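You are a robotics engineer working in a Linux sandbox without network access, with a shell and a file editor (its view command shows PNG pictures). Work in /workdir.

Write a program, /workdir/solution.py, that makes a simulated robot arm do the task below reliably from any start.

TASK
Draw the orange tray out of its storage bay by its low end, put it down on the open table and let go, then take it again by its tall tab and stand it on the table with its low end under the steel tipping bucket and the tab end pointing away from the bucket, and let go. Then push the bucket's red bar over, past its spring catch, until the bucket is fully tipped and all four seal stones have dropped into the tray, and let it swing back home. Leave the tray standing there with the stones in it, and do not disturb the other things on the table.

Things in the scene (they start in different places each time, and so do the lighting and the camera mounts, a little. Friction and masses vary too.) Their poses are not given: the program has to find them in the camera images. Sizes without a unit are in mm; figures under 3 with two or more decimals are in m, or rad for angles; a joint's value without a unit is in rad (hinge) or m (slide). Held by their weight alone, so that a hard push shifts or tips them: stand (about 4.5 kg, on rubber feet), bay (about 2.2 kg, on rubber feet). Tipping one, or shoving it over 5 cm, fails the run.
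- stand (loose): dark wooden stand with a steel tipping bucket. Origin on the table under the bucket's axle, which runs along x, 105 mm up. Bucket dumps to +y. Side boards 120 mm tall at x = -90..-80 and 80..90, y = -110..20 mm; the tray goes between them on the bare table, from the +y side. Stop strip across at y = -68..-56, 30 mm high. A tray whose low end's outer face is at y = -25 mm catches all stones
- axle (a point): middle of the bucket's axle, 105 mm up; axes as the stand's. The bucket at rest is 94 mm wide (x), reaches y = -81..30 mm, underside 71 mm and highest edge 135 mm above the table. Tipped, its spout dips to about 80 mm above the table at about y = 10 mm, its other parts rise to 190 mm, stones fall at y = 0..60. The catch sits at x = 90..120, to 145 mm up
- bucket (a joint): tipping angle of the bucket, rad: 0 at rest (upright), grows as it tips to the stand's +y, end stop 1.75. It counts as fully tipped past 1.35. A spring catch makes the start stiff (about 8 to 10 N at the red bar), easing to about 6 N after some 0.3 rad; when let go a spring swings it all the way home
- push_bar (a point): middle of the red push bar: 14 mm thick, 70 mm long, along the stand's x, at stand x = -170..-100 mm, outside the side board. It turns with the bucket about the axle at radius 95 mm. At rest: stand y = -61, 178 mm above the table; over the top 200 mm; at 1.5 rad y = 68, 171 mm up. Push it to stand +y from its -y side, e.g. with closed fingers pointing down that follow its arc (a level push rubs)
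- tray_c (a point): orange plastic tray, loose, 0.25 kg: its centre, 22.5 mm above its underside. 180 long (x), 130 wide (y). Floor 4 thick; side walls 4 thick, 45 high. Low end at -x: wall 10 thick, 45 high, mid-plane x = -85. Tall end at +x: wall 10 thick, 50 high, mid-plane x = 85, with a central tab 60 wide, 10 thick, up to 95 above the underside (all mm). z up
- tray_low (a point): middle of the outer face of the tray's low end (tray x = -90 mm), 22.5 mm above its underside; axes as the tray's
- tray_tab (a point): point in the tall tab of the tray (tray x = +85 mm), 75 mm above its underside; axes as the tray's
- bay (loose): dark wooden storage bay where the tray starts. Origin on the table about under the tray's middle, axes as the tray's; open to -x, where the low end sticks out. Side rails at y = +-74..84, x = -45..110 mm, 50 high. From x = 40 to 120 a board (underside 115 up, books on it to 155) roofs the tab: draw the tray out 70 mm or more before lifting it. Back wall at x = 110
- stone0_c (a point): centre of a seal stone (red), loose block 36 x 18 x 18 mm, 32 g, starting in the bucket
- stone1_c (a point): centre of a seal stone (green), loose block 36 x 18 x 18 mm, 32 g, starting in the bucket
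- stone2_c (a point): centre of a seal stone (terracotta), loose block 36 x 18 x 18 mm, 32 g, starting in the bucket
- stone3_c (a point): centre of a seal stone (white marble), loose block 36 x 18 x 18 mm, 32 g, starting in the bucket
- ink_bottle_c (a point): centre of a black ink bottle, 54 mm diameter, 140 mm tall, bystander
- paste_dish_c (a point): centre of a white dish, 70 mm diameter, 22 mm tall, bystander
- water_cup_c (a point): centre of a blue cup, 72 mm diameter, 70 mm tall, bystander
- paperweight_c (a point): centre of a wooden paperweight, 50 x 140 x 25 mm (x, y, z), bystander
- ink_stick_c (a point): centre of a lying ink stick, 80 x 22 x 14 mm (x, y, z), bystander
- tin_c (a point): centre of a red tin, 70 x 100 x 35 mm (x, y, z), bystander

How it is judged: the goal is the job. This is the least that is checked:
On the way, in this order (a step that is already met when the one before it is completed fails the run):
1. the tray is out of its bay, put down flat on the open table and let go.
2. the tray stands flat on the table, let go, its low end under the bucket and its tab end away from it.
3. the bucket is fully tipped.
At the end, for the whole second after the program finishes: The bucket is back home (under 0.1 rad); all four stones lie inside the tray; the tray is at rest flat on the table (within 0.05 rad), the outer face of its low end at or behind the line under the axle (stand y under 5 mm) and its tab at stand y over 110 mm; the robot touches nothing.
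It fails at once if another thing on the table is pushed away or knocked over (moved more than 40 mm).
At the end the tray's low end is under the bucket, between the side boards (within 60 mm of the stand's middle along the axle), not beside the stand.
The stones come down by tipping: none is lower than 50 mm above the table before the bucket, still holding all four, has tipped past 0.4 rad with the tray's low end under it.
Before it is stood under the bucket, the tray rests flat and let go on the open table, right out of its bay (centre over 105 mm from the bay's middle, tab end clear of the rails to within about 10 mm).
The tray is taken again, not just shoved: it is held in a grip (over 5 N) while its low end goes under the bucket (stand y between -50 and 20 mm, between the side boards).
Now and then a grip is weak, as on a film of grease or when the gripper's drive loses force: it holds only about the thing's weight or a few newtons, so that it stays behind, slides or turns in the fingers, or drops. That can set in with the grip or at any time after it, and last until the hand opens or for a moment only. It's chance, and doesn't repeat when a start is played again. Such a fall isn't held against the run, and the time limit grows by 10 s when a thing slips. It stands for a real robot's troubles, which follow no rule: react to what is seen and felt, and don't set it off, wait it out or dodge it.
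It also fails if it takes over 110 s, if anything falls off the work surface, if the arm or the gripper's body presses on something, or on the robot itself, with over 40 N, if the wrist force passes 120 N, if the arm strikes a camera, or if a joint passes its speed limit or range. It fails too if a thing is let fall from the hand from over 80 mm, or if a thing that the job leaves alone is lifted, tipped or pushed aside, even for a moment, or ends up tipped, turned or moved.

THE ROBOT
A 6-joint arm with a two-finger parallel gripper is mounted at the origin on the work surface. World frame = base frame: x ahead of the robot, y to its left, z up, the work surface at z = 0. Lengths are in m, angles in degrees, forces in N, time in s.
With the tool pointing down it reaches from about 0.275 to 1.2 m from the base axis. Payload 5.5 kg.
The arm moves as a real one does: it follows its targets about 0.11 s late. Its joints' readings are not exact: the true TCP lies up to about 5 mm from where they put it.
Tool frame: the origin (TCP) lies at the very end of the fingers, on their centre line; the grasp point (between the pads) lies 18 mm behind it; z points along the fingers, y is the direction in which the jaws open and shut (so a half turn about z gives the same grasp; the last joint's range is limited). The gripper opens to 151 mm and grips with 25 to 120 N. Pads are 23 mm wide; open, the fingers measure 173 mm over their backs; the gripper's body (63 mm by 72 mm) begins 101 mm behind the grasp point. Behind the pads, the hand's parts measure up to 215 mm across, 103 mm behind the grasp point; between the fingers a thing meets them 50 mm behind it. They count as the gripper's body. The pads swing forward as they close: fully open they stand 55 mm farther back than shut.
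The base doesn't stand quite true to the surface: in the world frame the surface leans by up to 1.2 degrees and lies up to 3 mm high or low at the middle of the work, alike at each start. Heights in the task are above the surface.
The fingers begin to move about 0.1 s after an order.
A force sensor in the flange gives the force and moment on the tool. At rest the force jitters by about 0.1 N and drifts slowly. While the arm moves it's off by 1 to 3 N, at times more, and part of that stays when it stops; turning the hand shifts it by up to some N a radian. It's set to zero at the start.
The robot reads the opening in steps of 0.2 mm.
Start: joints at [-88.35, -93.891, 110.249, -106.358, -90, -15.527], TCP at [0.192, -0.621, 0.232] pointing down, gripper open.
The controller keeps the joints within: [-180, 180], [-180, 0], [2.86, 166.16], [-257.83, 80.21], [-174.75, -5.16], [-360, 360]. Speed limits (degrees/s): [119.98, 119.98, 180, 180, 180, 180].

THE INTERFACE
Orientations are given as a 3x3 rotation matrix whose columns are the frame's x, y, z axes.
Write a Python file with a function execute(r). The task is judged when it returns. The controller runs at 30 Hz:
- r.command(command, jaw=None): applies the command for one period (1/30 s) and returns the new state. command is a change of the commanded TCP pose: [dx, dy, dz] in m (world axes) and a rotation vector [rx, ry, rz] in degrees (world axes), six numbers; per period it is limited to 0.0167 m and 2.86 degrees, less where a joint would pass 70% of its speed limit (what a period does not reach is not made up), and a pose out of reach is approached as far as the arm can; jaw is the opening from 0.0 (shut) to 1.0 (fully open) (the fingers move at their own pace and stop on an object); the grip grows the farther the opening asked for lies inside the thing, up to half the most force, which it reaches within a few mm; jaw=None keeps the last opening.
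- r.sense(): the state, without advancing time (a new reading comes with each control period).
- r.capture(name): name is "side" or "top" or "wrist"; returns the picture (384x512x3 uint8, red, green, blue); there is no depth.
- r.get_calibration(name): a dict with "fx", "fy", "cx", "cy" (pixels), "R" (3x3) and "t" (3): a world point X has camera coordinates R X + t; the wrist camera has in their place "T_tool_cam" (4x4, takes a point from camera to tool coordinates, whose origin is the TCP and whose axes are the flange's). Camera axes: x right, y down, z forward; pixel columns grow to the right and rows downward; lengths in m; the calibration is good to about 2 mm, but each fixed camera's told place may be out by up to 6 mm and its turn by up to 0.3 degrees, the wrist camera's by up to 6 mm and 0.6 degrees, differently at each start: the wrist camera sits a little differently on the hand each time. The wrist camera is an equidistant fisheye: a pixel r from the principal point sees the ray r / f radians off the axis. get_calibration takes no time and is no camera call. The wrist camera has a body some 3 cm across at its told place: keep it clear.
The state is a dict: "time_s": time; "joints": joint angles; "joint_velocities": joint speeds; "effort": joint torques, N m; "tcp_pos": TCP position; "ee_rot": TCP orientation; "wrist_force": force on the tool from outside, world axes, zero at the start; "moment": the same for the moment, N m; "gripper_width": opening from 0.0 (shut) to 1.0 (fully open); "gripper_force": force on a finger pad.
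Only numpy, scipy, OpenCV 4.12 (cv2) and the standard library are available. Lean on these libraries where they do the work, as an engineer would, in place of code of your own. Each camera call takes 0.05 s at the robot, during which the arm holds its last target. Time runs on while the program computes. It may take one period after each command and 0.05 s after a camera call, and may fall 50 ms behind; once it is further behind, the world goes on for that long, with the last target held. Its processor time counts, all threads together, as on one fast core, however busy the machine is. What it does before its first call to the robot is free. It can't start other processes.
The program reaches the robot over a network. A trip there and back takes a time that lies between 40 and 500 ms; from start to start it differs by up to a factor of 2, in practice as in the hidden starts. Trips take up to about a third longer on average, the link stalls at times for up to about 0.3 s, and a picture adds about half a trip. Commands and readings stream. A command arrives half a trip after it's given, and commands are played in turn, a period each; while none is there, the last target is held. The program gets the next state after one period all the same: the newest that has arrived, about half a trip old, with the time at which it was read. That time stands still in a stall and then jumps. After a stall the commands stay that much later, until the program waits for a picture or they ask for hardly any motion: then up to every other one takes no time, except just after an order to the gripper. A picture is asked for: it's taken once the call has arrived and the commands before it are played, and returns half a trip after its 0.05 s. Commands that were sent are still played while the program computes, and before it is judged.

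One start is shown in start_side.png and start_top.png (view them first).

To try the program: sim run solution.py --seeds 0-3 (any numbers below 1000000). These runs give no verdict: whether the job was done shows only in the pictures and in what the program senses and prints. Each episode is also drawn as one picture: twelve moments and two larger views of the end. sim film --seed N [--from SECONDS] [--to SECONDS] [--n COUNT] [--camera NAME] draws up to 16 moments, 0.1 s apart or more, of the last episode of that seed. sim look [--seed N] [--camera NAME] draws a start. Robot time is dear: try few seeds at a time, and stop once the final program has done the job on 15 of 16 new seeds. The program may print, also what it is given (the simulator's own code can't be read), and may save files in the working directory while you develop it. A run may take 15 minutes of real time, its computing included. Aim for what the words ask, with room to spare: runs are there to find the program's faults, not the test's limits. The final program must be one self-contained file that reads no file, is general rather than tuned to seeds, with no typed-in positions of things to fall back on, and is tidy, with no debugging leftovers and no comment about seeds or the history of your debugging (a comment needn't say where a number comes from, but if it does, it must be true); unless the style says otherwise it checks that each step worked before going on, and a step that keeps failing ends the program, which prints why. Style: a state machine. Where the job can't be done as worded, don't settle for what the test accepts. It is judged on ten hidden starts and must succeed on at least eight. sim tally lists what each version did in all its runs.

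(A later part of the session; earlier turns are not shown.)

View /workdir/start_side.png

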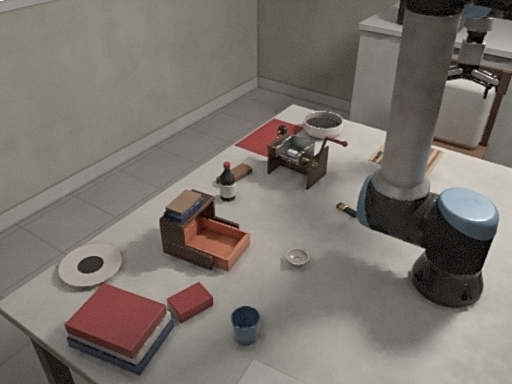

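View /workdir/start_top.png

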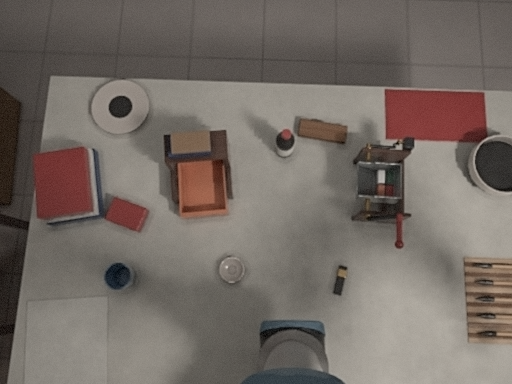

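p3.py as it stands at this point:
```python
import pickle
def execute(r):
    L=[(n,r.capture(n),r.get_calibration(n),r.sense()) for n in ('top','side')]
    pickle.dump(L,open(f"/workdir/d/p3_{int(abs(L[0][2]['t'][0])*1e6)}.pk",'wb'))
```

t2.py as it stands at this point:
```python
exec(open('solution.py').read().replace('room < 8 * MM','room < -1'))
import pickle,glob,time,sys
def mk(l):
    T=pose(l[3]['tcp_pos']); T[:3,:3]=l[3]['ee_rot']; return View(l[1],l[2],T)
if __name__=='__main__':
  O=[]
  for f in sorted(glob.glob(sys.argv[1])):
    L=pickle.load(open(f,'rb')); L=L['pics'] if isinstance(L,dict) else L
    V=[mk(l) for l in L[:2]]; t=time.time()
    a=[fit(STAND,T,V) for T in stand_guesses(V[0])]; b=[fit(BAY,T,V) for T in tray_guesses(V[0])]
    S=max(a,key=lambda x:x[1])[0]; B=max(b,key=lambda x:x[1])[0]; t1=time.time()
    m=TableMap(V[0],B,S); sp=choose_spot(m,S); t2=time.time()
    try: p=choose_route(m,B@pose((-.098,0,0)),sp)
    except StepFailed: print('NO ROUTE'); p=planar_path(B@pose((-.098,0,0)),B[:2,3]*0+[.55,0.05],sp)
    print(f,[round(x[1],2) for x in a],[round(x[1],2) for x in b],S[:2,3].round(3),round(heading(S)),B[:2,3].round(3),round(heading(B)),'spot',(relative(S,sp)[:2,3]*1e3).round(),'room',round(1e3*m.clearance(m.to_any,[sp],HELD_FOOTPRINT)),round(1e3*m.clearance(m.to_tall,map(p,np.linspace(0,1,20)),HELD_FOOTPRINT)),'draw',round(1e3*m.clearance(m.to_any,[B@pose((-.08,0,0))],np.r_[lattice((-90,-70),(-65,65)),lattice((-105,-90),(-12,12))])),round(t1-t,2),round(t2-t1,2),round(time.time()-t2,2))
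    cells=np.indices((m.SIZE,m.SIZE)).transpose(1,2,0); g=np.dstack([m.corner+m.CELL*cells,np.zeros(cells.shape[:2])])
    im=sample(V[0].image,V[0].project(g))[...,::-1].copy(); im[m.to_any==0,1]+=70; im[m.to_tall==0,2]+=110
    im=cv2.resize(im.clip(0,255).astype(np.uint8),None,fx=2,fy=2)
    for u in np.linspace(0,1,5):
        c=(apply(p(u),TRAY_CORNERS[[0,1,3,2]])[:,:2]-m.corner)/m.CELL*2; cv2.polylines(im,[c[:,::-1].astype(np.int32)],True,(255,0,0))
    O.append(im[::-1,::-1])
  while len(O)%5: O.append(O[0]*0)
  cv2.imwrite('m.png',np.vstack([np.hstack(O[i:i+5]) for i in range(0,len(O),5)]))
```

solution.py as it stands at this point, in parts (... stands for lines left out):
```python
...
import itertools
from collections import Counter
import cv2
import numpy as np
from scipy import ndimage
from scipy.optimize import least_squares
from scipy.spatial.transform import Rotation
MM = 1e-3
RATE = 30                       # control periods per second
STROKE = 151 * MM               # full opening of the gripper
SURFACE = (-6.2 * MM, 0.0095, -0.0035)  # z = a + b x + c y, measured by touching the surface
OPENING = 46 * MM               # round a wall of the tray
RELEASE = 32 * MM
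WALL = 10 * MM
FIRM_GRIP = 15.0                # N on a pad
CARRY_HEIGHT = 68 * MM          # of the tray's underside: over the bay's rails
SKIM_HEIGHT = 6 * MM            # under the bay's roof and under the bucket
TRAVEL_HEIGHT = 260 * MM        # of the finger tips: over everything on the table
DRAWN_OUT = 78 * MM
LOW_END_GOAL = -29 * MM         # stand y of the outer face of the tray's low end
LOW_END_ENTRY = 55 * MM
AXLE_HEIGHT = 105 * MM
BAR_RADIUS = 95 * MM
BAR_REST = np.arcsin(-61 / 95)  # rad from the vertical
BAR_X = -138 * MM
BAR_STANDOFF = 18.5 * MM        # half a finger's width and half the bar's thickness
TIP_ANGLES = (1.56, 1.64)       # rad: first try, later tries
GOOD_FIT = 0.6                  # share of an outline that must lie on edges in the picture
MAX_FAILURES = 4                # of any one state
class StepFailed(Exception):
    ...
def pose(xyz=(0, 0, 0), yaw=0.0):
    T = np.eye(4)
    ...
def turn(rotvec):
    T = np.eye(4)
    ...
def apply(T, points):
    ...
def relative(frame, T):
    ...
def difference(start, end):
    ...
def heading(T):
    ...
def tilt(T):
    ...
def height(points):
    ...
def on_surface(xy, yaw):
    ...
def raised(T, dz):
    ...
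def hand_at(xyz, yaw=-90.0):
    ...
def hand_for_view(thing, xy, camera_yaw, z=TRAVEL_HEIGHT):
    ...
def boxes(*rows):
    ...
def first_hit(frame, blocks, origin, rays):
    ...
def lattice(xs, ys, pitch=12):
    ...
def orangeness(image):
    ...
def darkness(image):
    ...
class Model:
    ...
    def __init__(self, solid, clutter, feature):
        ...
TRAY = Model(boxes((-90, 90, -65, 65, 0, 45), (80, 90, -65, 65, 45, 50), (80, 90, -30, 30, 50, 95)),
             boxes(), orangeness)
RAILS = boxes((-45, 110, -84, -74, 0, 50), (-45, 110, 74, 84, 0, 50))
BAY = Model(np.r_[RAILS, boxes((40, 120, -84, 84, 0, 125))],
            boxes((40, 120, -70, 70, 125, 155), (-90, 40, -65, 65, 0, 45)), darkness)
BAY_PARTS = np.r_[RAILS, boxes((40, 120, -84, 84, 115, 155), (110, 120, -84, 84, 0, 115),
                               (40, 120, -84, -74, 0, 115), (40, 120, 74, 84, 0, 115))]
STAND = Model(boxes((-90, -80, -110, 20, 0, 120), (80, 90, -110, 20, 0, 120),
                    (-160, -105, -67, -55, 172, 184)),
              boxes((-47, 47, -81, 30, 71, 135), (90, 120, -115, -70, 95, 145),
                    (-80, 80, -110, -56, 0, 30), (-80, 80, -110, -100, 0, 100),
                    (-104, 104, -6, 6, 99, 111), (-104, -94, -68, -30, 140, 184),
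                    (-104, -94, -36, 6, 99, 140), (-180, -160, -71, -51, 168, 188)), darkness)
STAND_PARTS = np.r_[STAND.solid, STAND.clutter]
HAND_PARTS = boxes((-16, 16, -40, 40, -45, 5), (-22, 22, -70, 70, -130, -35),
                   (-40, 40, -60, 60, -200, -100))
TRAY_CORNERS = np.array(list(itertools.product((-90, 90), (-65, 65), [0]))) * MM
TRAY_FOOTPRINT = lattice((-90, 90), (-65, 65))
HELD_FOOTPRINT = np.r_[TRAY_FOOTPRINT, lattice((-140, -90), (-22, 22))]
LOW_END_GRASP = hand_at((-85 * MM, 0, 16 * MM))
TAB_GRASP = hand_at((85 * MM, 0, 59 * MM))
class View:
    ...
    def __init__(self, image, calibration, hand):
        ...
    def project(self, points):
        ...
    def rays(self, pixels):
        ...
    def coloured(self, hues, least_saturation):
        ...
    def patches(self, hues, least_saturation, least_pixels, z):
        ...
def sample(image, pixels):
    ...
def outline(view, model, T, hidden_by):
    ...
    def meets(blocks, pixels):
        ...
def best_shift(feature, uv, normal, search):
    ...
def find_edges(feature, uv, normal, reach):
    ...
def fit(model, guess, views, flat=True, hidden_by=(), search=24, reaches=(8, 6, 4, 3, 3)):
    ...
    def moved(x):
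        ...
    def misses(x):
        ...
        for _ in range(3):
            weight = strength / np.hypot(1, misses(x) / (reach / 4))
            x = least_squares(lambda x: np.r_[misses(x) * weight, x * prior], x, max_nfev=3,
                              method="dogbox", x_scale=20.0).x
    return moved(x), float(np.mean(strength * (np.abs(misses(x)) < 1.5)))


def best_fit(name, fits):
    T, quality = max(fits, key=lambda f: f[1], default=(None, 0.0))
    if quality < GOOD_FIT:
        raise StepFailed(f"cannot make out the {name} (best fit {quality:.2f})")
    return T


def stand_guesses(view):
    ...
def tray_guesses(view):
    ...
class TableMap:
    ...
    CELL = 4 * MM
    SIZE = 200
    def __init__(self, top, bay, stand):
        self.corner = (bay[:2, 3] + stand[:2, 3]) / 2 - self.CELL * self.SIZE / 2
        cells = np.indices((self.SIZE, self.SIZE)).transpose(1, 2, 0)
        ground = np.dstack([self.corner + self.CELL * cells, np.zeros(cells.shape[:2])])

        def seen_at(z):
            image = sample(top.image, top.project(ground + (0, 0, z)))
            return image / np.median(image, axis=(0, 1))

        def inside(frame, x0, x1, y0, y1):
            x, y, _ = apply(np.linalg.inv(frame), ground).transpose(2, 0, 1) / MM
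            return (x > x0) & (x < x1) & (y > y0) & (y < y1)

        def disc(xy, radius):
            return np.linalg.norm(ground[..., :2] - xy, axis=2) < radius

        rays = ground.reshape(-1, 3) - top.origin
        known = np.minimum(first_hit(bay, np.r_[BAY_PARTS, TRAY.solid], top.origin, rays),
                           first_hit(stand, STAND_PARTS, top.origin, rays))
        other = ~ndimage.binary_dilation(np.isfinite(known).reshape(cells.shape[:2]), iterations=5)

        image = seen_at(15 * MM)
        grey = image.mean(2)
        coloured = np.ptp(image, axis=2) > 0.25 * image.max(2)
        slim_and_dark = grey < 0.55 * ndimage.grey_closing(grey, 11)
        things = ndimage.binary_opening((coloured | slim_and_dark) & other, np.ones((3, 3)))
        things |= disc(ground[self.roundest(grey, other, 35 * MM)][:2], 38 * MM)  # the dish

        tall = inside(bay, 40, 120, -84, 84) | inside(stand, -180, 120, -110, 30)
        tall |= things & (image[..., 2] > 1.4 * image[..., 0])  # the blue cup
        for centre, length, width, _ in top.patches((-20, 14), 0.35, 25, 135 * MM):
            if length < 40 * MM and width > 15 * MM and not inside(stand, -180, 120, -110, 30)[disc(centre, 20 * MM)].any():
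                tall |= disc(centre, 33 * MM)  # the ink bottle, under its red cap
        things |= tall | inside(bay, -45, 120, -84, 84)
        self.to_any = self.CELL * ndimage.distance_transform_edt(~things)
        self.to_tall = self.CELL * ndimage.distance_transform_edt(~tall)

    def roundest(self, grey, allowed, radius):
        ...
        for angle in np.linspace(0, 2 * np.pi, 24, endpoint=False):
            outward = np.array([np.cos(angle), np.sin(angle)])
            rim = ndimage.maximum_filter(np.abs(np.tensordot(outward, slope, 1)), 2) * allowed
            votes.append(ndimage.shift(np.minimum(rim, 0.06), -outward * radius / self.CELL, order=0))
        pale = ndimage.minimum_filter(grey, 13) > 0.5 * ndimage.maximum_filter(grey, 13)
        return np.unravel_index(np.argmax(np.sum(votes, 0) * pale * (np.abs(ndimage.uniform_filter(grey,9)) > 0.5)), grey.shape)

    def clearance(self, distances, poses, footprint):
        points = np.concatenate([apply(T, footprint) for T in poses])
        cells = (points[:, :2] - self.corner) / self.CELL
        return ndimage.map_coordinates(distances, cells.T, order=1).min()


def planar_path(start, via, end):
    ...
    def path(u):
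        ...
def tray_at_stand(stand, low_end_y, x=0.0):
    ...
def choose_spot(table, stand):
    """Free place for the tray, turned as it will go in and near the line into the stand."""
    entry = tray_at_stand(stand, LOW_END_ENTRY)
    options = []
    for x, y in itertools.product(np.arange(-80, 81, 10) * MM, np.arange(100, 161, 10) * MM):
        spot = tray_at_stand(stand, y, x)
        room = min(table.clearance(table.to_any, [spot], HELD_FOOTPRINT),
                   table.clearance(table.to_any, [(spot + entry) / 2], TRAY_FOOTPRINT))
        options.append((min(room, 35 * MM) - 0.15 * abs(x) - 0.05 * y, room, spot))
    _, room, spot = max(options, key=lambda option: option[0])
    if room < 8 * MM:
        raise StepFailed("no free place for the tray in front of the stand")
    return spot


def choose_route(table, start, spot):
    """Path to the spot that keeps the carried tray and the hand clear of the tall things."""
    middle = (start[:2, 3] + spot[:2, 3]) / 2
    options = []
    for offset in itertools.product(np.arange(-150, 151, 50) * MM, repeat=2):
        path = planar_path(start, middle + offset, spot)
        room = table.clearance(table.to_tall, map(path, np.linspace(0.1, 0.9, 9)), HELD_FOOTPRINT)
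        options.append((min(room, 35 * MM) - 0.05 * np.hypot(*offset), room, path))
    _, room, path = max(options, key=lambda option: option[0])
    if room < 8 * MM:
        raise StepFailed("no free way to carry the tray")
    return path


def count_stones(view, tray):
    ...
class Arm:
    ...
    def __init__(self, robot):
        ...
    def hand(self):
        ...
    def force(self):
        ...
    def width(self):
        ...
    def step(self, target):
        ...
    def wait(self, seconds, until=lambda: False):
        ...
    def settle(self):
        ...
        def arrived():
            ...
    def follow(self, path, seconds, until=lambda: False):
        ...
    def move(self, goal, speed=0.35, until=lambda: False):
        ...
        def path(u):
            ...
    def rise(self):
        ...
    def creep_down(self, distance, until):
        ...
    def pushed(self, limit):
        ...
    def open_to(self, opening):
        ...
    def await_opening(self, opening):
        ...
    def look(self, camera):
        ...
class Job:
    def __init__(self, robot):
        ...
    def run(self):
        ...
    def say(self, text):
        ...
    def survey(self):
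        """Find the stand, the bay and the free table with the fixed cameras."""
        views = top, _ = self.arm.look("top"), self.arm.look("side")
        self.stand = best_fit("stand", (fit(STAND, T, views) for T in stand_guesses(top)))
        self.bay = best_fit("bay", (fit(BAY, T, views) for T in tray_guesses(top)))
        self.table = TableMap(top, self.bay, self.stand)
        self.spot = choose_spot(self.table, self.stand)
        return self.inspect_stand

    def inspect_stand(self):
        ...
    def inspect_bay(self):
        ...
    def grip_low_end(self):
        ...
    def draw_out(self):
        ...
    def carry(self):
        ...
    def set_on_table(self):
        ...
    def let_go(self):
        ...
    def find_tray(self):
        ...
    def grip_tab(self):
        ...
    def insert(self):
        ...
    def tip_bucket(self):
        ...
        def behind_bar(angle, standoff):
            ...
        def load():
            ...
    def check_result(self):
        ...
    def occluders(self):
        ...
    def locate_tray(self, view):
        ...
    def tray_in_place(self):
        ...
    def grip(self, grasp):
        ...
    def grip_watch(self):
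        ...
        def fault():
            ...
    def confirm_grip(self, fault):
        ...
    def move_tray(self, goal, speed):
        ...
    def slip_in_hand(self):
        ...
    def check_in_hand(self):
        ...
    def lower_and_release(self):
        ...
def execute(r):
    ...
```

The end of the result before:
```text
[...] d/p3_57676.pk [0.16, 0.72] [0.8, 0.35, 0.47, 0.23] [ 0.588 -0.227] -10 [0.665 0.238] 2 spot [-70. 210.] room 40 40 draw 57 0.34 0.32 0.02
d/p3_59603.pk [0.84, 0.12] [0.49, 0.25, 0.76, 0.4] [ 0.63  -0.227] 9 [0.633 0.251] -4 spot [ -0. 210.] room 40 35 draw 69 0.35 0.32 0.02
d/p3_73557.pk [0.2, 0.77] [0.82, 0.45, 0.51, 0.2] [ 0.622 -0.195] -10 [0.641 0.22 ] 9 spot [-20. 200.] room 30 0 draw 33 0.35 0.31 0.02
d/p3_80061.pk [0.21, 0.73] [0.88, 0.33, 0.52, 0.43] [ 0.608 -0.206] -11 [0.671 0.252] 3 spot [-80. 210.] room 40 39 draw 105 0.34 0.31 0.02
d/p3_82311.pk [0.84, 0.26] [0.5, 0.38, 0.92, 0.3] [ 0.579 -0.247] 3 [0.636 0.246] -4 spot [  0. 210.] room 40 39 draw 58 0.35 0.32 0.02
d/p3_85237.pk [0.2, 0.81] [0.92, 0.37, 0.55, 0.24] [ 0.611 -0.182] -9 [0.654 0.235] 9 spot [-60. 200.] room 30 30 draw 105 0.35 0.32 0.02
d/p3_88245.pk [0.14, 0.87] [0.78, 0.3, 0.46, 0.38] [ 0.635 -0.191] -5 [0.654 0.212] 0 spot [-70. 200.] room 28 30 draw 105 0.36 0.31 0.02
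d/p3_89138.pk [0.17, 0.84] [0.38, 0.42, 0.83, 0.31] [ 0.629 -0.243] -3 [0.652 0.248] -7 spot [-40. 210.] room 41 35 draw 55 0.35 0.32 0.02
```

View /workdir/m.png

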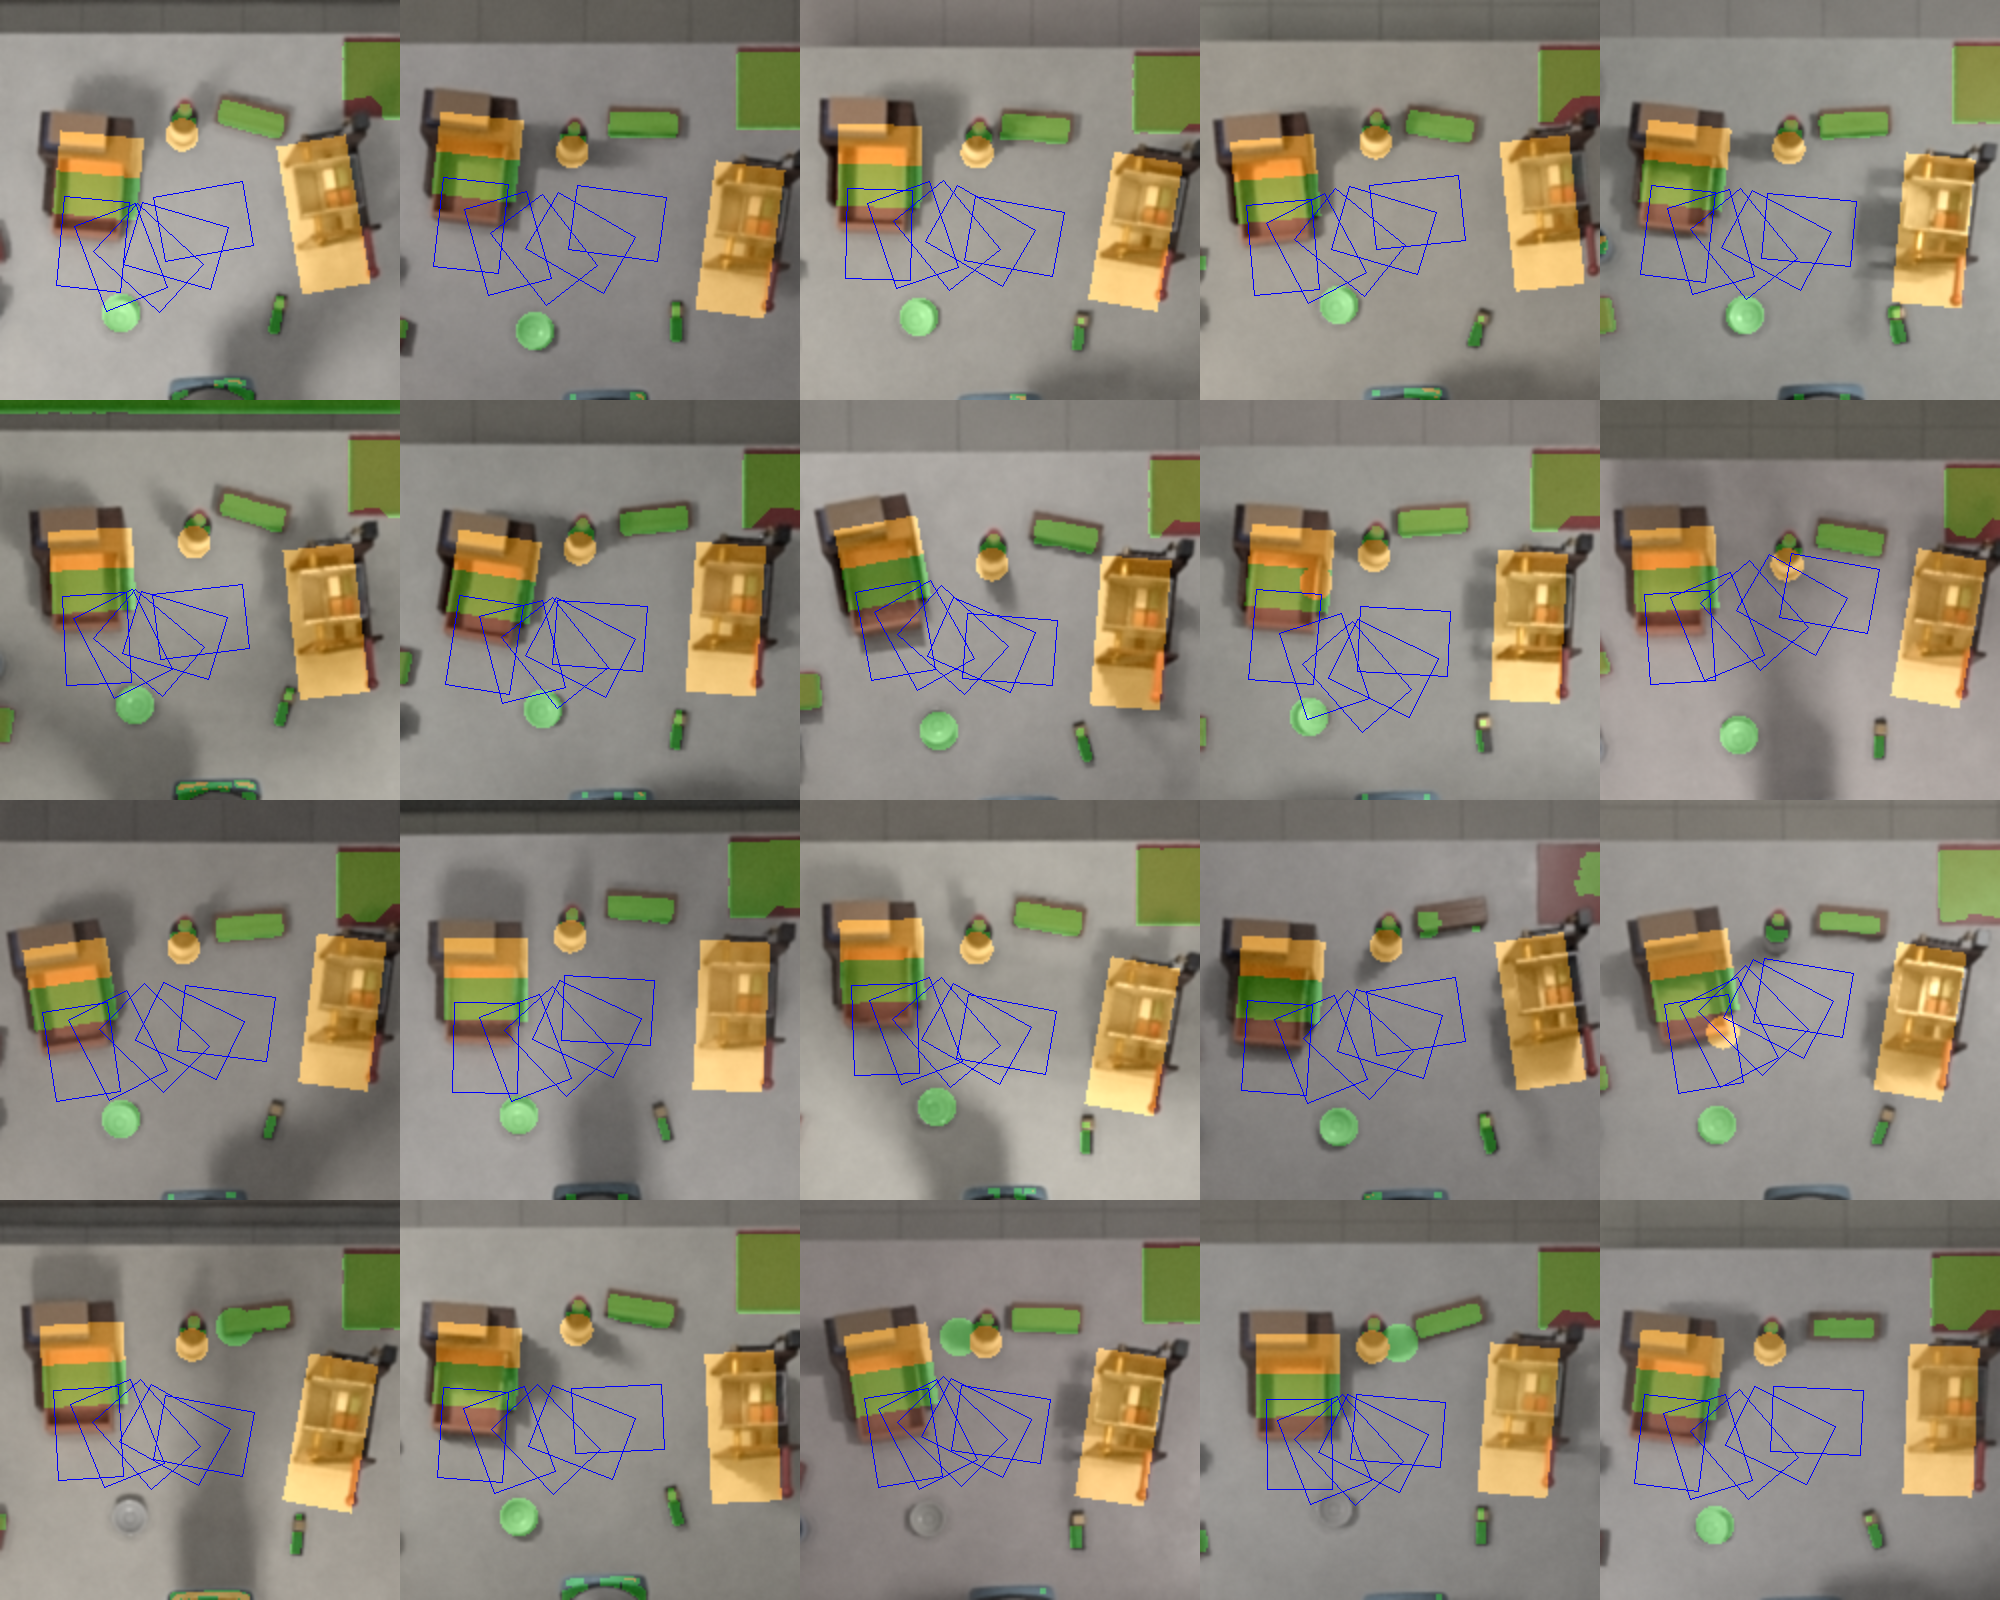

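```bash
cd /workdir; python3 - <<'E'
s=open('solution.py').read()
old=s[s.index("        image = seen_at(15 * MM)"):s.index("    def clearance")]
new='''        # The ink bottle: a small red cap straight above a black shoulder.
        cap = ndimage.uniform_filter(seen_at(135 * MM) @ (1, -1, 0), 4)
        shoulder = seen_at(100 * MM).mean(2)
        black = ndimage.uniform_filter(np.clip(0.6 - shoulder, 0, None), 11)
        bottle = disc_at(np.minimum(cap - ndimage.grey_opening(cap, 9), 0.3) * black * other, 30 * MM)

        image = seen_at(15 * MM)
        grey = image.mean(2)
        coloured = np.ptp(image, axis=2) > 0.2 * image.max(2)
        slim_and_dark = grey < 0.6 * ndimage.grey_closing(grey, 11)
        things = ndimage.binary_opening((coloured | slim_and_dark) & other, np.ones((3, 3)))
        bare = other & ~ndimage.binary_dilation(things | bottle, iterations=4)
        dish = disc_at(self.rim_votes(grey, bare, 35 * MM), 38 * MM)
        cup = things & (image[..., 2] > 1.4 * image[..., 0])

        tall = bottle | cup | inside(bay, 40, 120, -84, 84) | inside(stand, -180, 120, -110, 30)
        things |= tall | dish | inside(bay, -45, 120, -84, 84)
        self.to_any = self.CELL * ndimage.distance_transform_edt(~things)
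        self.to_tall = self.CELL * ndimage.distance_transform_edt(~tall)

    def rim_votes(self, grey, allowed, radius):
        """For each cell, how much of a circle of this radius round it lies on edges."""
        slope = np.array(np.gradient(np.log(grey + 0.05)))
        votes = np.zeros_like(grey)
        for angle in np.linspace(0, 2 * np.pi, 24, endpoint=False):
            outward = np.array([np.cos(angle), np.sin(angle)])
            rim = np.minimum(np.abs(np.tensordot(outward, slope, 1)), 0.04) * allowed
            votes += ndimage.shift(rim, -outward * radius / self.CELL, order=0)
        return votes

'''
s=s.replace(old,new)
s=s.replace('''        def disc(xy, radius):
            return np.linalg.norm(ground[..., :2] - xy, axis=2) < radius
''','''        def disc_at(score, radius):
            return np.linalg.norm(ground - ground.reshape(-1, 3)[score.argmax()], axis=2) < radius
''')
s=s.replace("np.arange(-80, 81, 10) * MM, np.arange(100, 161, 10)","np.arange(-135, 136, 15) * MM, np.arange(105, 151, 15)")
s=s.replace('''        self.bay = best_fit("bay", (fit(BAY, T, views) for T in tray_guesses(top)))
''','''        self.bay = best_fit("tray in its bay", (fit_loaded_bay(T, views) for T in tray_guesses(top)))
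''')
s=s.replace('''def best_fit(''','''def fit_loaded_bay(guess, views):
    """Fit the bay, and rate it also by how well the tray fits inside it."""
    bay, bay_quality = fit(BAY, guess, views)
    _, tray_quality = fit(TRAY, bay, views, hidden_by=[(bay, BAY_PARTS)], search=8)
    return bay, (bay_quality + tray_quality) / 2


def best_fit(''')
open('solution.py','w').write(s)
E
sed -i 's/b=\[fit(BAY,T,V)/b=[fit_loaded_bay(T,V)/' t2.py; python3 t2.py 'd/p[13]_*'
```

View /workdir/m.png

```text
d/p1_107006.pk [0.83, 0.16] [0.37, 0.32, 0.9, 0.58] [ 0.603 -0.175] 10 [0.621 0.235] -6 spot [  0. 195.] room 26 26 draw 25 0.54 0.31 0.02
d/p1_127308.pk [0.24, 0.83] [0.37, 0.4, 0.9, 0.5] [ 0.601 -0.241] -8 [0.694 0.252] -6 spot [-30. 210.] room 34 34 draw 64 0.52 0.29 0.02
d/p1_82857.pk [0.2, 0.91] [0.56, 0.41, 0.96, 0.55] [ 0.622 -0.24 ] -10 [0.679 0.238] -2 spot [-105.  210.] room 40 39 draw 67 0.51 0.29 0.02
d/p3_102798.pk [0.87, 0.17] [0.94, 0.51, 0.49, 0.27] [ 0.638 -0.231] 6 [0.643 0.255] 5 spot [ -0. 210.] room 40 40 draw 36 0.56 0.3 0.03
d/p3_116662.pk [0.2, 0.69] [0.34, 0.3, 0.68, 0.53] [ 0.597 -0.19 ] -5 [0.657 0.274] -7 spot [-45. 210.] room 40 39 draw 70 0.55 0.29 0.02
d/p3_117338.pk [0.9, 0.12] [0.94, 0.54, 0.37, 0.37] [ 0.595 -0.186] 7 [0.634 0.237] 3 spot [  0. 210.] room 34 40 draw 33 0.53 0.29 0.02
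d/p3_130470.pk [0.16, 0.25, 0.13, 0.83] [0.39, 0.45, 0.93, 0.64] [ 0.63  -0.197] -4 [0.645 0.234] -9 spot [-90. 210.] room 40 36 draw 45 0.63 0.3 0.02
d/p3_31653.pk [0.11, 0.78] [0.87, 0.44, 0.37, 0.35] [ 0.62  -0.195] -4 [0.69  0.257] 10 spot [-90. 210.] room 40 40 draw 87 0.52 0.3 0.02
d/p3_31704.pk [0.14, 0.8] [0.41, 0.3, 0.84, 0.59] [ 0.616 -0.232] -3 [0.663 0.21 ] -5 spot [-75. 210.] room 40 40 draw 53 0.52 0.3 0.03
d/p3_38291.pk [0.17, 0.71] [0.85, 0.42, 0.53, 0.3] [ 0.641 -0.225] -11 [0.686 0.267] 3 spot [  0. 195.] room 0 0 draw 74 0.54 0.29 0.02
d/p3_50300.pk [0.16, 0.76] [0.87, 0.37, 0.39, 0.36] [ 0.642 -0.245] -7 [0.627 0.258] 9 spot [-135.  210.] room 40 40 draw 38 0.53 0.29 0.02
d/p3_52048.pk [0.16, 0.71] [0.38, 0.43, 0.91, 0.38] [ 0.616 -0.238] -3 [0.62  0.216] -1 spot [-45. 210.] room 40 40 draw 27 0.54 0.3 0.02
d/p3_57676.pk [0.16, 0.72] [0.83, 0.57, 0.38, 0.34] [ 0.588 -0.227] -10 [0.665 0.238] 2 spot [-75. 210.] room 40 40 draw 68 0.54 0.3 0.02
d/p3_59603.pk [0.84, 0.12] [0.37, 0.27, 0.8, 0.49] [ 0.63  -0.227] 9 [0.633 0.251] -4 spot [ -0. 210.] room 40 35 draw 76 0.54 0.29 0.02
d/p3_73557.pk [0.2, 0.77] [0.79, 0.38, 0.36, 0.23] [ 0.622 -0.195] -10 [0.641 0.22 ] 9 spot [-90. 195.] room 26 26 draw 47 0.57 0.31 0.03
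d/p3_80061.pk [0.21, 0.73] [0.92, 0.46, 0.53, 0.3] [ 0.608 -0.206] -11 [0.671 0.252] 3 spot [-90. 210.] room 40 40 draw 62 0.56 0.29 0.02
d/p3_82311.pk [0.84, 0.26] [0.38, 0.33, 0.91, 0.47] [ 0.579 -0.247] 3 [0.636 0.246] -4 spot [  0. 210.] room 40 39 draw 58 0.55 0.29 0.02
d/p3_85237.pk [0.2, 0.81] [0.87, 0.47, 0.38, 0.22] [ 0.611 -0.182] -9 [0.654 0.235] 9 spot [-60. 210.] room 27 40 draw 48 0.54 0.29 0.02
d/p3_88245.pk [0.14, 0.87] [0.84, 0.55, 0.34, 0.34] [ 0.635 -0.191] -5 [0.654 0.212] 0 spot [-60. 195.] room 26 26 draw 29 0.54 0.29 0.02
d/p3_89138.pk [0.17, 0.84] [0.3, 0.36, 0.87, 0.6] [ 0.629 -0.243] -3 [0.652 0.248] -7 spot [-45. 210.] room 41 36 draw 60 0.51 0.28 0.02
```

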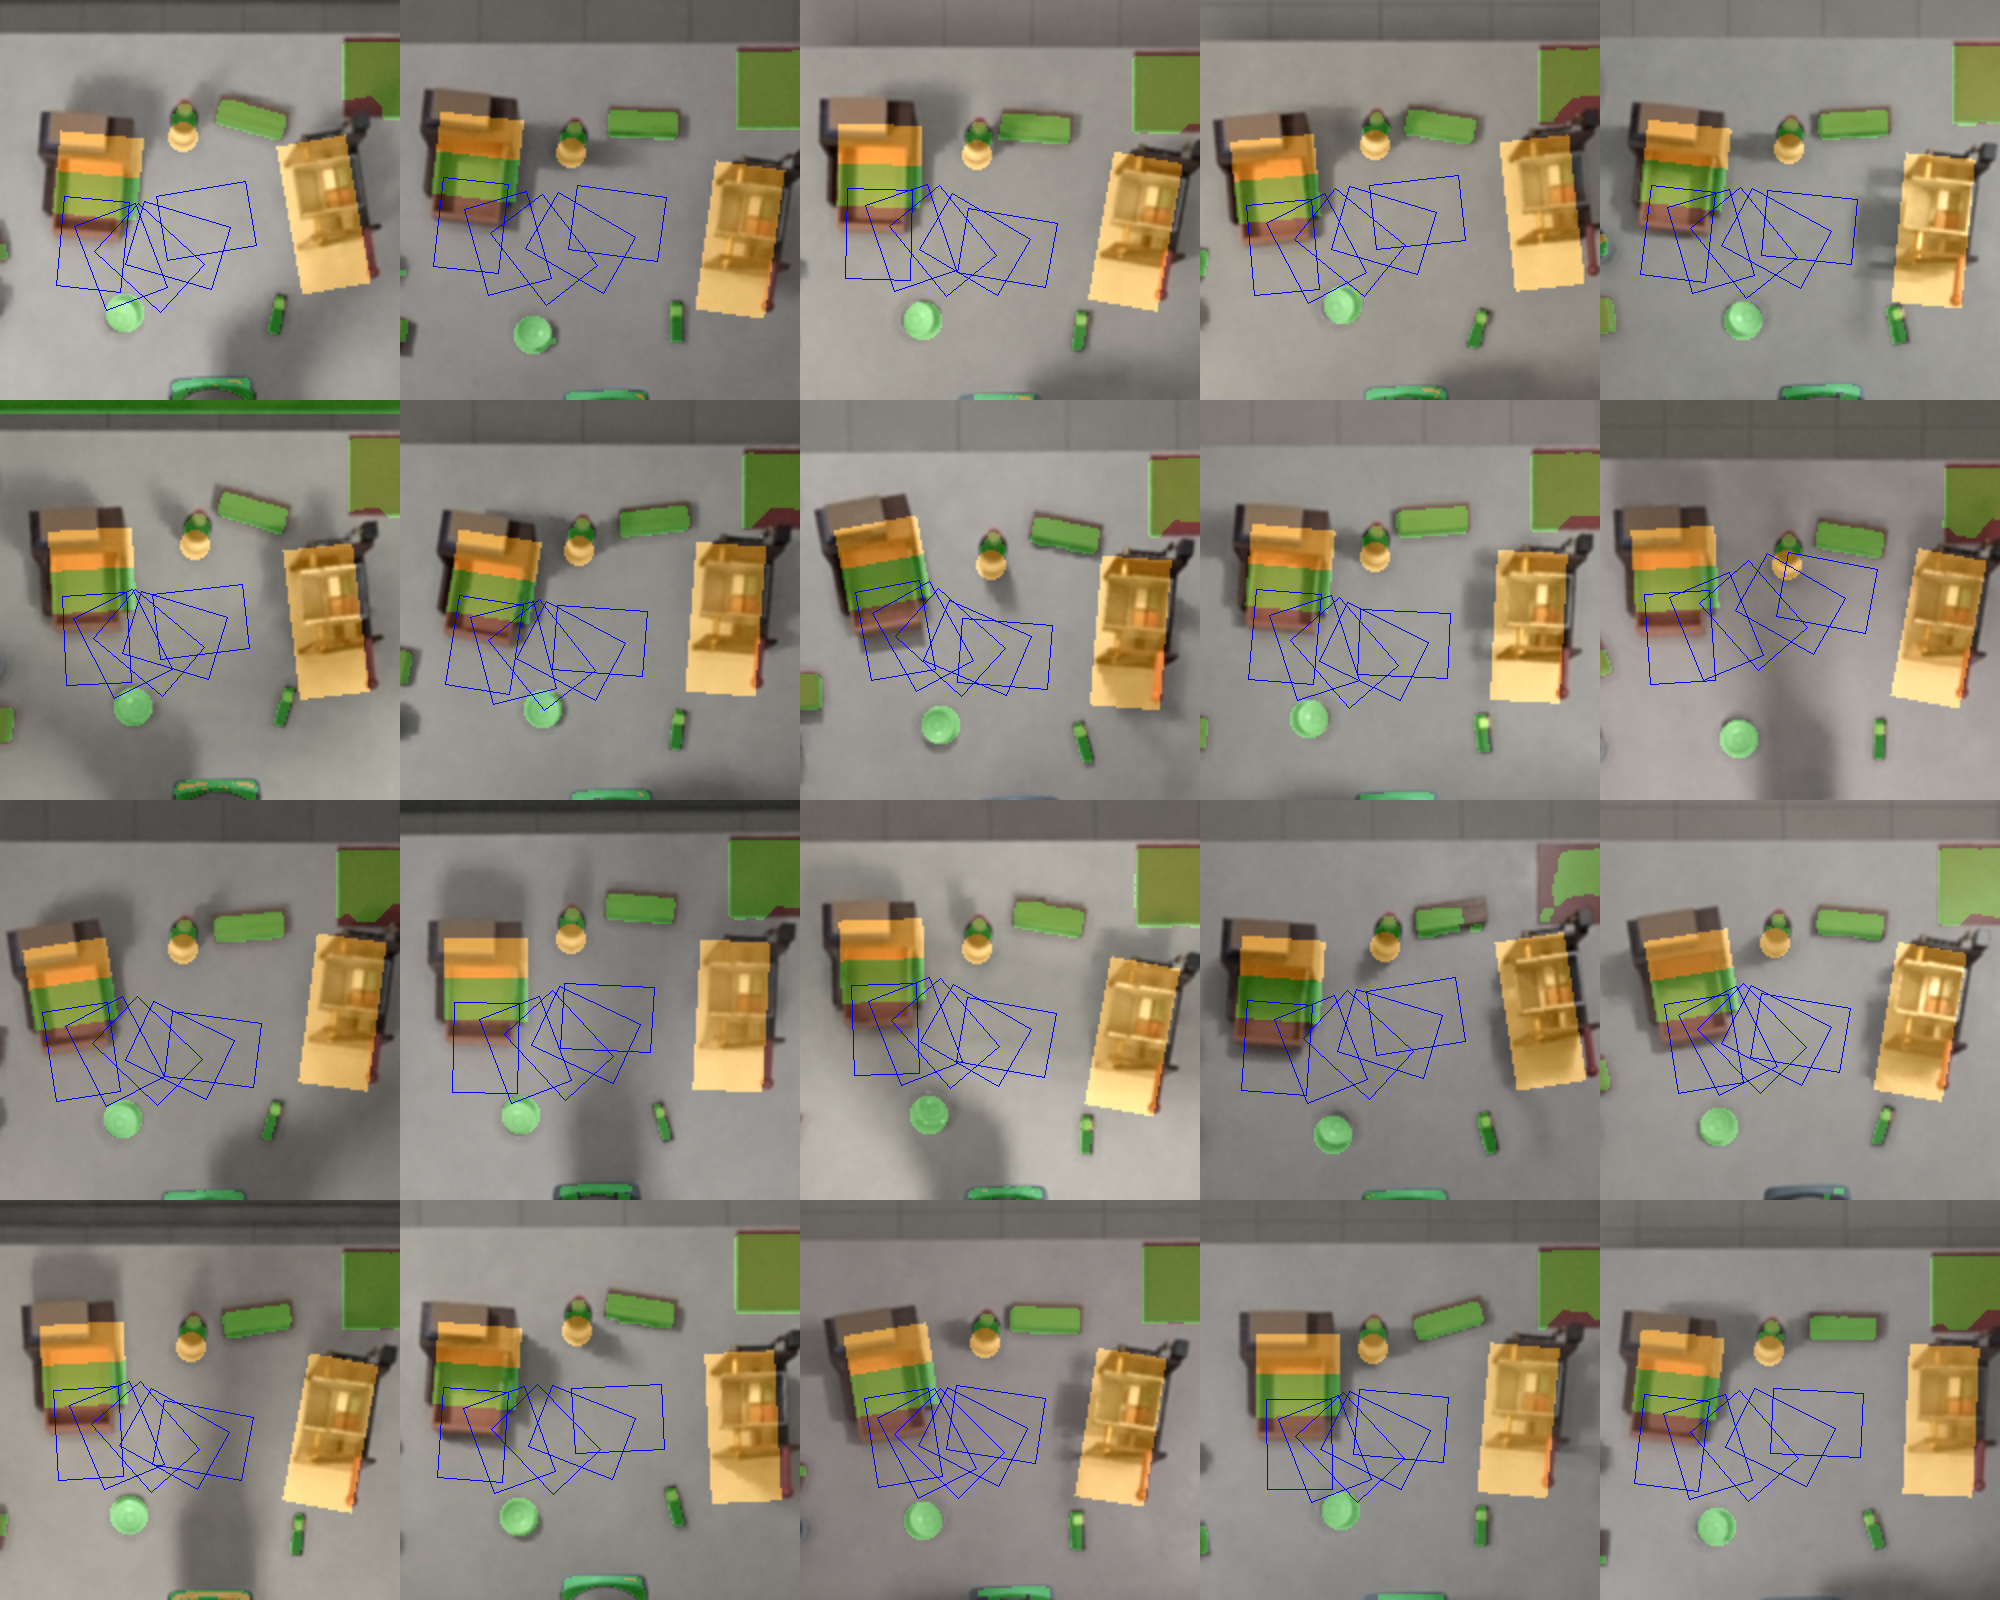

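```bash
cd /workdir; sim run p3.py --seeds 20-49 | grep -c ran; cat > t4.py <<'E'
exec(open('solution.py').read().replace('room < 8 * MM','room < -1').replace("        tall = bottle |","        self.b=ground[bottle].mean(0); self.d=ground[dish].mean(0)\n        tall = bottle |"))
import pickle,glob
from t2 import mk
R=[]
for f in sorted(glob.glob('d/p[13]_*')):
    L=pickle.load(open(f,'rb')); V=[View(l[1],l[2],pose((0,-1,1))) for l in L[:2]]
    a=sorted([fit(STAND,T,V) for T in stand_guesses(V[0])],key=lambda x:-x[1]); b=sorted([fit_loaded_bay(T,V) for T in tray_guesses(V[0])],key=lambda x:-x[1])
    if not a or not b: print(f,'NONE',len(a),len(b)); continue
    S,B=a[0][0],b[0][0]; m=TableMap(V[0],B,S)
    R.append((apply(np.linalg.inv(S),m.b)[1],f,(apply(np.linalg.inv(S),m.b)[:2]*1e3).round(),m.b[:2].round(3),m.d[:2].round(3),(apply(np.linalg.inv(B),m.d)[:2]*1e3).round(),S[:2,3].round(3),round(heading(S)),np.round([a[0][1],a[1][1],b[0][1],b[1][1]],2)))
for r in sorted(R,key=lambda r:r[2][0]): print(*r[1:])
E
python3 t4.py
```

```text
30
d/p3_165876.pk NONE 2 0
d/p3_79670.pk [-112.  -65.] [ 0.534 -0.276] [0.362 0.14 ] [-305. -105.] [ 0.638 -0.198] 6 [0.82 0.12 0.82 0.46]
d/p3_38291.pk [ 39. 282.] [0.731 0.045] [0.383 0.141] [-309. -108.] [ 0.641 -0.225] -11 [0.71 0.17 0.85 0.53]
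d/p3_44261.pk [ 50. 260.] [0.723 0.062] [0.395 0.194] [-214.  -95.] [ 0.63  -0.186] -10 [0.73 0.17 0.78 0.49]
d/p3_50300.pk [ 56. 293.] [0.735 0.038] [0.395 0.158] [-245.  -63.] [ 0.642 -0.245] -7 [0.76 0.16 0.87 0.39]
d/p3_82125.pk [ 58. 263.] [0.72  0.041] [0.4   0.137] [-213. -139.] [ 0.62  -0.209] -9 [0.84 0.25 0.92 0.51]
d/p1_82857.pk [ 66. 299.] [0.738 0.043] [0.406 0.151] [-270.  -94.] [ 0.622 -0.24 ] -10 [0.91 0.2  0.96 0.56]
d/p3_73557.pk [ 77. 273.] [0.744 0.06 ] [0.376 0.172] [-270.   -5.] [ 0.622 -0.195] -10 [0.77 0.2  0.79 0.38]
d/p3_106192.pk [ 83. 283.] [0.746 0.066] [0.398 0.17 ] [-230. -112.] [ 0.63  -0.206] -7 [0.69 0.12 0.85 0.5 ]
d/p3_31653.pk [ 83. 249.] [0.723 0.047] [0.403 0.147] [-302.  -57.] [ 0.62  -0.195] -4 [0.78 0.11 0.87 0.44]
d/p3_130470.pk [ 84. 263.] [0.734 0.058] [0.418 0.13 ] [-209. -138.] [ 0.63  -0.197] -4 [0.83 0.25 0.93 0.64]
d/p3_57676.pk [ 87. 297.] [0.726 0.049] [0.394 0.145] [-273.  -84.] [ 0.588 -0.227] -10 [0.72 0.16 0.83 0.57]
d/p3_88245.pk [ 87. 262.] [0.744 0.062] [0.42  0.126] [-234.  -84.] [ 0.635 -0.191] -5 [0.87 0.14 0.84 0.55]
d/p3_63117.pk [ 88. 257.] [0.747 0.027] [0.391 0.167] [-271.  -51.] [ 0.621 -0.214] -8 [0.77 0.14 0.85 0.49]
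d/p3_80061.pk [ 89. 266.] [0.743 0.039] [0.407 0.163] [-268.  -73.] [ 0.608 -0.206] -11 [0.73 0.21 0.92 0.53]
d/p3_31704.pk [ 94. 274.] [0.723 0.037] [0.399 0.169] [-259.  -64.] [ 0.616 -0.232] -3 [0.8  0.14 0.84 0.59]
d/p3_89138.pk [ 94. 310.] [0.736 0.063] [0.384 0.167] [-257. -111.] [ 0.629 -0.243] -3 [0.84 0.17 0.87 0.6 ]
d/p1_127308.pk [ 95. 319.] [0.739 0.062] [0.375 0.138] [-303. -150.] [ 0.601 -0.241] -8 [0.83 0.24 0.9  0.5 ]
d/p3_85237.pk [ 95. 254.] [0.745 0.054] [0.389 0.178] [-271.  -13.] [ 0.611 -0.182] -9 [0.81 0.2  0.87 0.47]
d/p3_124676.pk [ 97. 319.] [0.742 0.062] [0.422 0.146] [-227.  -46.] [ 0.642 -0.256] 0 [0.77 0.16 0.9  0.58]
d/p3_86730.pk [100. 295.] [0.744 0.048] [0.42  0.128] [-251.  -89.] [ 0.624 -0.24 ] -4 [0.7  0.12 0.86 0.49]
d/p3_83470.pk [103. 296.] [0.734 0.045] [0.39  0.157] [-231.  -67.] [ 0.643 -0.255] 2 [0.77 0.13 0.91 0.51]
d/p3_116662.pk [106. 263.] [0.727 0.062] [0.383 0.154] [-258. -151.] [ 0.597 -0.19 ] -5 [0.69 0.2  0.68 0.53]
d/p3_52048.pk [107. 289.] [0.738 0.045] [0.386 0.145] [-233.  -75.] [ 0.616 -0.238] -3 [0.71 0.16 0.91 0.43]
d/p3_106231.pk [110. 285.] [0.742 0.056] [0.37  0.156] [-267. -152.] [ 0.612 -0.221] -4 [0.82 0.17 0.81 0.48]
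d/p3_77659.pk [114. 269.] [0.74  0.042] [0.392 0.162] [-276.  -47.] [ 0.603 -0.216] -5 [0.86 0.23 0.89 0.51]
d/p3_92530.pk [126. 291.] [0.718 0.062] [0.378 0.15 ] [-229. -101.] [ 0.596 -0.231] 1 [0.72 0.25 0.89 0.54]
d/p3_70107.pk [133. 317.] [0.729 0.05 ] [0.365 0.158] [-285. -108.] [ 0.581 -0.26 ] -3 [0.86 0.2  0.85 0.46]
d/p3_112533.pk [134. 227.] [0.741 0.031] [0.413 0.123] [-219. -142.] [ 0.626 -0.207] 5 [0.86 0.18 0.93 0.48]
d/p3_129240.pk [135. 255.] [0.745 0.036] [0.361 0.172] [-300.  -19.] [ 0.631 -0.229] 4 [0.82 0.14 0.82 0.47]
d/p3_94580.pk [138. 286.] [0.738 0.07 ] [0.378 0.154] [-259.  -89.] [ 0.584 -0.207] -3 [0.88 0.27 0.85 0.56]
d/p3_35969.pk [141. 299.] [0.737 0.063] [0.369 0.139] [-316.  -39.] [ 0.577 -0.226] -4 [0.82 0.26 0.85 0.48]
d/p3_84602.pk [141. 282.] [0.731 0.053] [0.375 0.157] [-278.  -40.] [ 0.608 -0.237] 3 [0.77 0.14 0.78 0.43]
d/p3_102798.pk [142. 278.] [0.748 0.06 ] [0.428 0.124] [-226. -111.] [ 0.638 -0.231] 6 [0.87 0.17 0.94 0.51]
d/p3_56178.pk [144. 276.] [0.738 0.049] [0.418 0.145] [-250.  -90.] [ 0.598 -0.229] 1 [0.82 0.25 0.8  0.56]
d/p3_59603.pk [145. 248.] [0.735 0.04 ] [0.359 0.144] [-265. -127.] [ 0.63  -0.227] 9 [0.84 0.12 0.8  0.49]
d/p3_142803.pk [148. 271.] [0.738 0.037] [0.374 0.133] [-262.  -76.] [ 0.584 -0.231] -1 [0.93 0.26 0.84 0.44]
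d/p3_117338.pk [152. 203.] [0.722 0.033] [0.398 0.157] [-239.  -66.] [ 0.595 -0.186] 7 [0.9  0.12 0.94 0.54]
d/p3_39938.pk [152. 257.] [0.736 0.046] [0.38 0.13] [-277. -141.] [ 0.606 -0.224] 5 [0.82 0.19 0.86 0.55]
d/p3_74714.pk [152. 265.] [0.734 0.038] [0.406 0.142] [-265.  -76.] [ 0.604 -0.239] 5 [0.85 0.18 0.92 0.63]
d/p3_70846.pk [153. 252.] [0.729 0.034] [0.369 0.158] [-303.  -49.] [ 0.589 -0.225] 3 [0.8  0.16 0.78 0.49]
d/p3_47629.pk [157. 254.] [0.743 0.046] [0.391 0.126] [-209. -120.] [ 0.597 -0.214] 2 [0.89 0.21 0.86 0.45]
d/p3_59762.pk [157. 241.] [0.742 0.039] [0.39  0.123] [-258. -188.] [ 0.616 -0.219] 7 [0.85 0.15 0.89 0.55]
d/p3_56827.pk [161. 276.] [0.735 0.041] [0.399 0.157] [-250.  -14.] [ 0.595 -0.245] 4 [0.81 0.17 0.81 0.48]
d/p3_50013.pk [163. 271.] [0.741 0.034] [0.377 0.138] [-259. -127.] [ 0.616 -0.256] 8 [0.87 0.18 0.91 0.62]
d/p1_107006.pk [172. 210.] [0.736 0.062] [0.384 0.178] [-230.  -79.] [ 0.603 -0.175] 10 [0.83 0.16 0.9  0.58]
d/p3_82311.pk [178. 282.] [0.744 0.044] [0.372 0.16 ] [-257. -106.] [ 0.579 -0.247] 3 [0.84 0.26 0.91 0.47]
d/p3_95420.pk [178. 234.] [0.732 0.051] [0.392 0.127] [-294.  -37.] [ 0.57  -0.194] 4 [0.9  0.2  0.77 0.41]
d/p3_109213.pk [189. 257.] [0.73  0.042] [0.398 0.158] [-266. -131.] [ 0.583 -0.242] 9 [0.83 0.21 0.89 0.44]
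d/p3_75418.pk [190. 240.] [0.747 0.042] [0.395 0.138] [-203. -138.] [ 0.598 -0.226] 9 [0.88 0.2  0.89 0.55]
```

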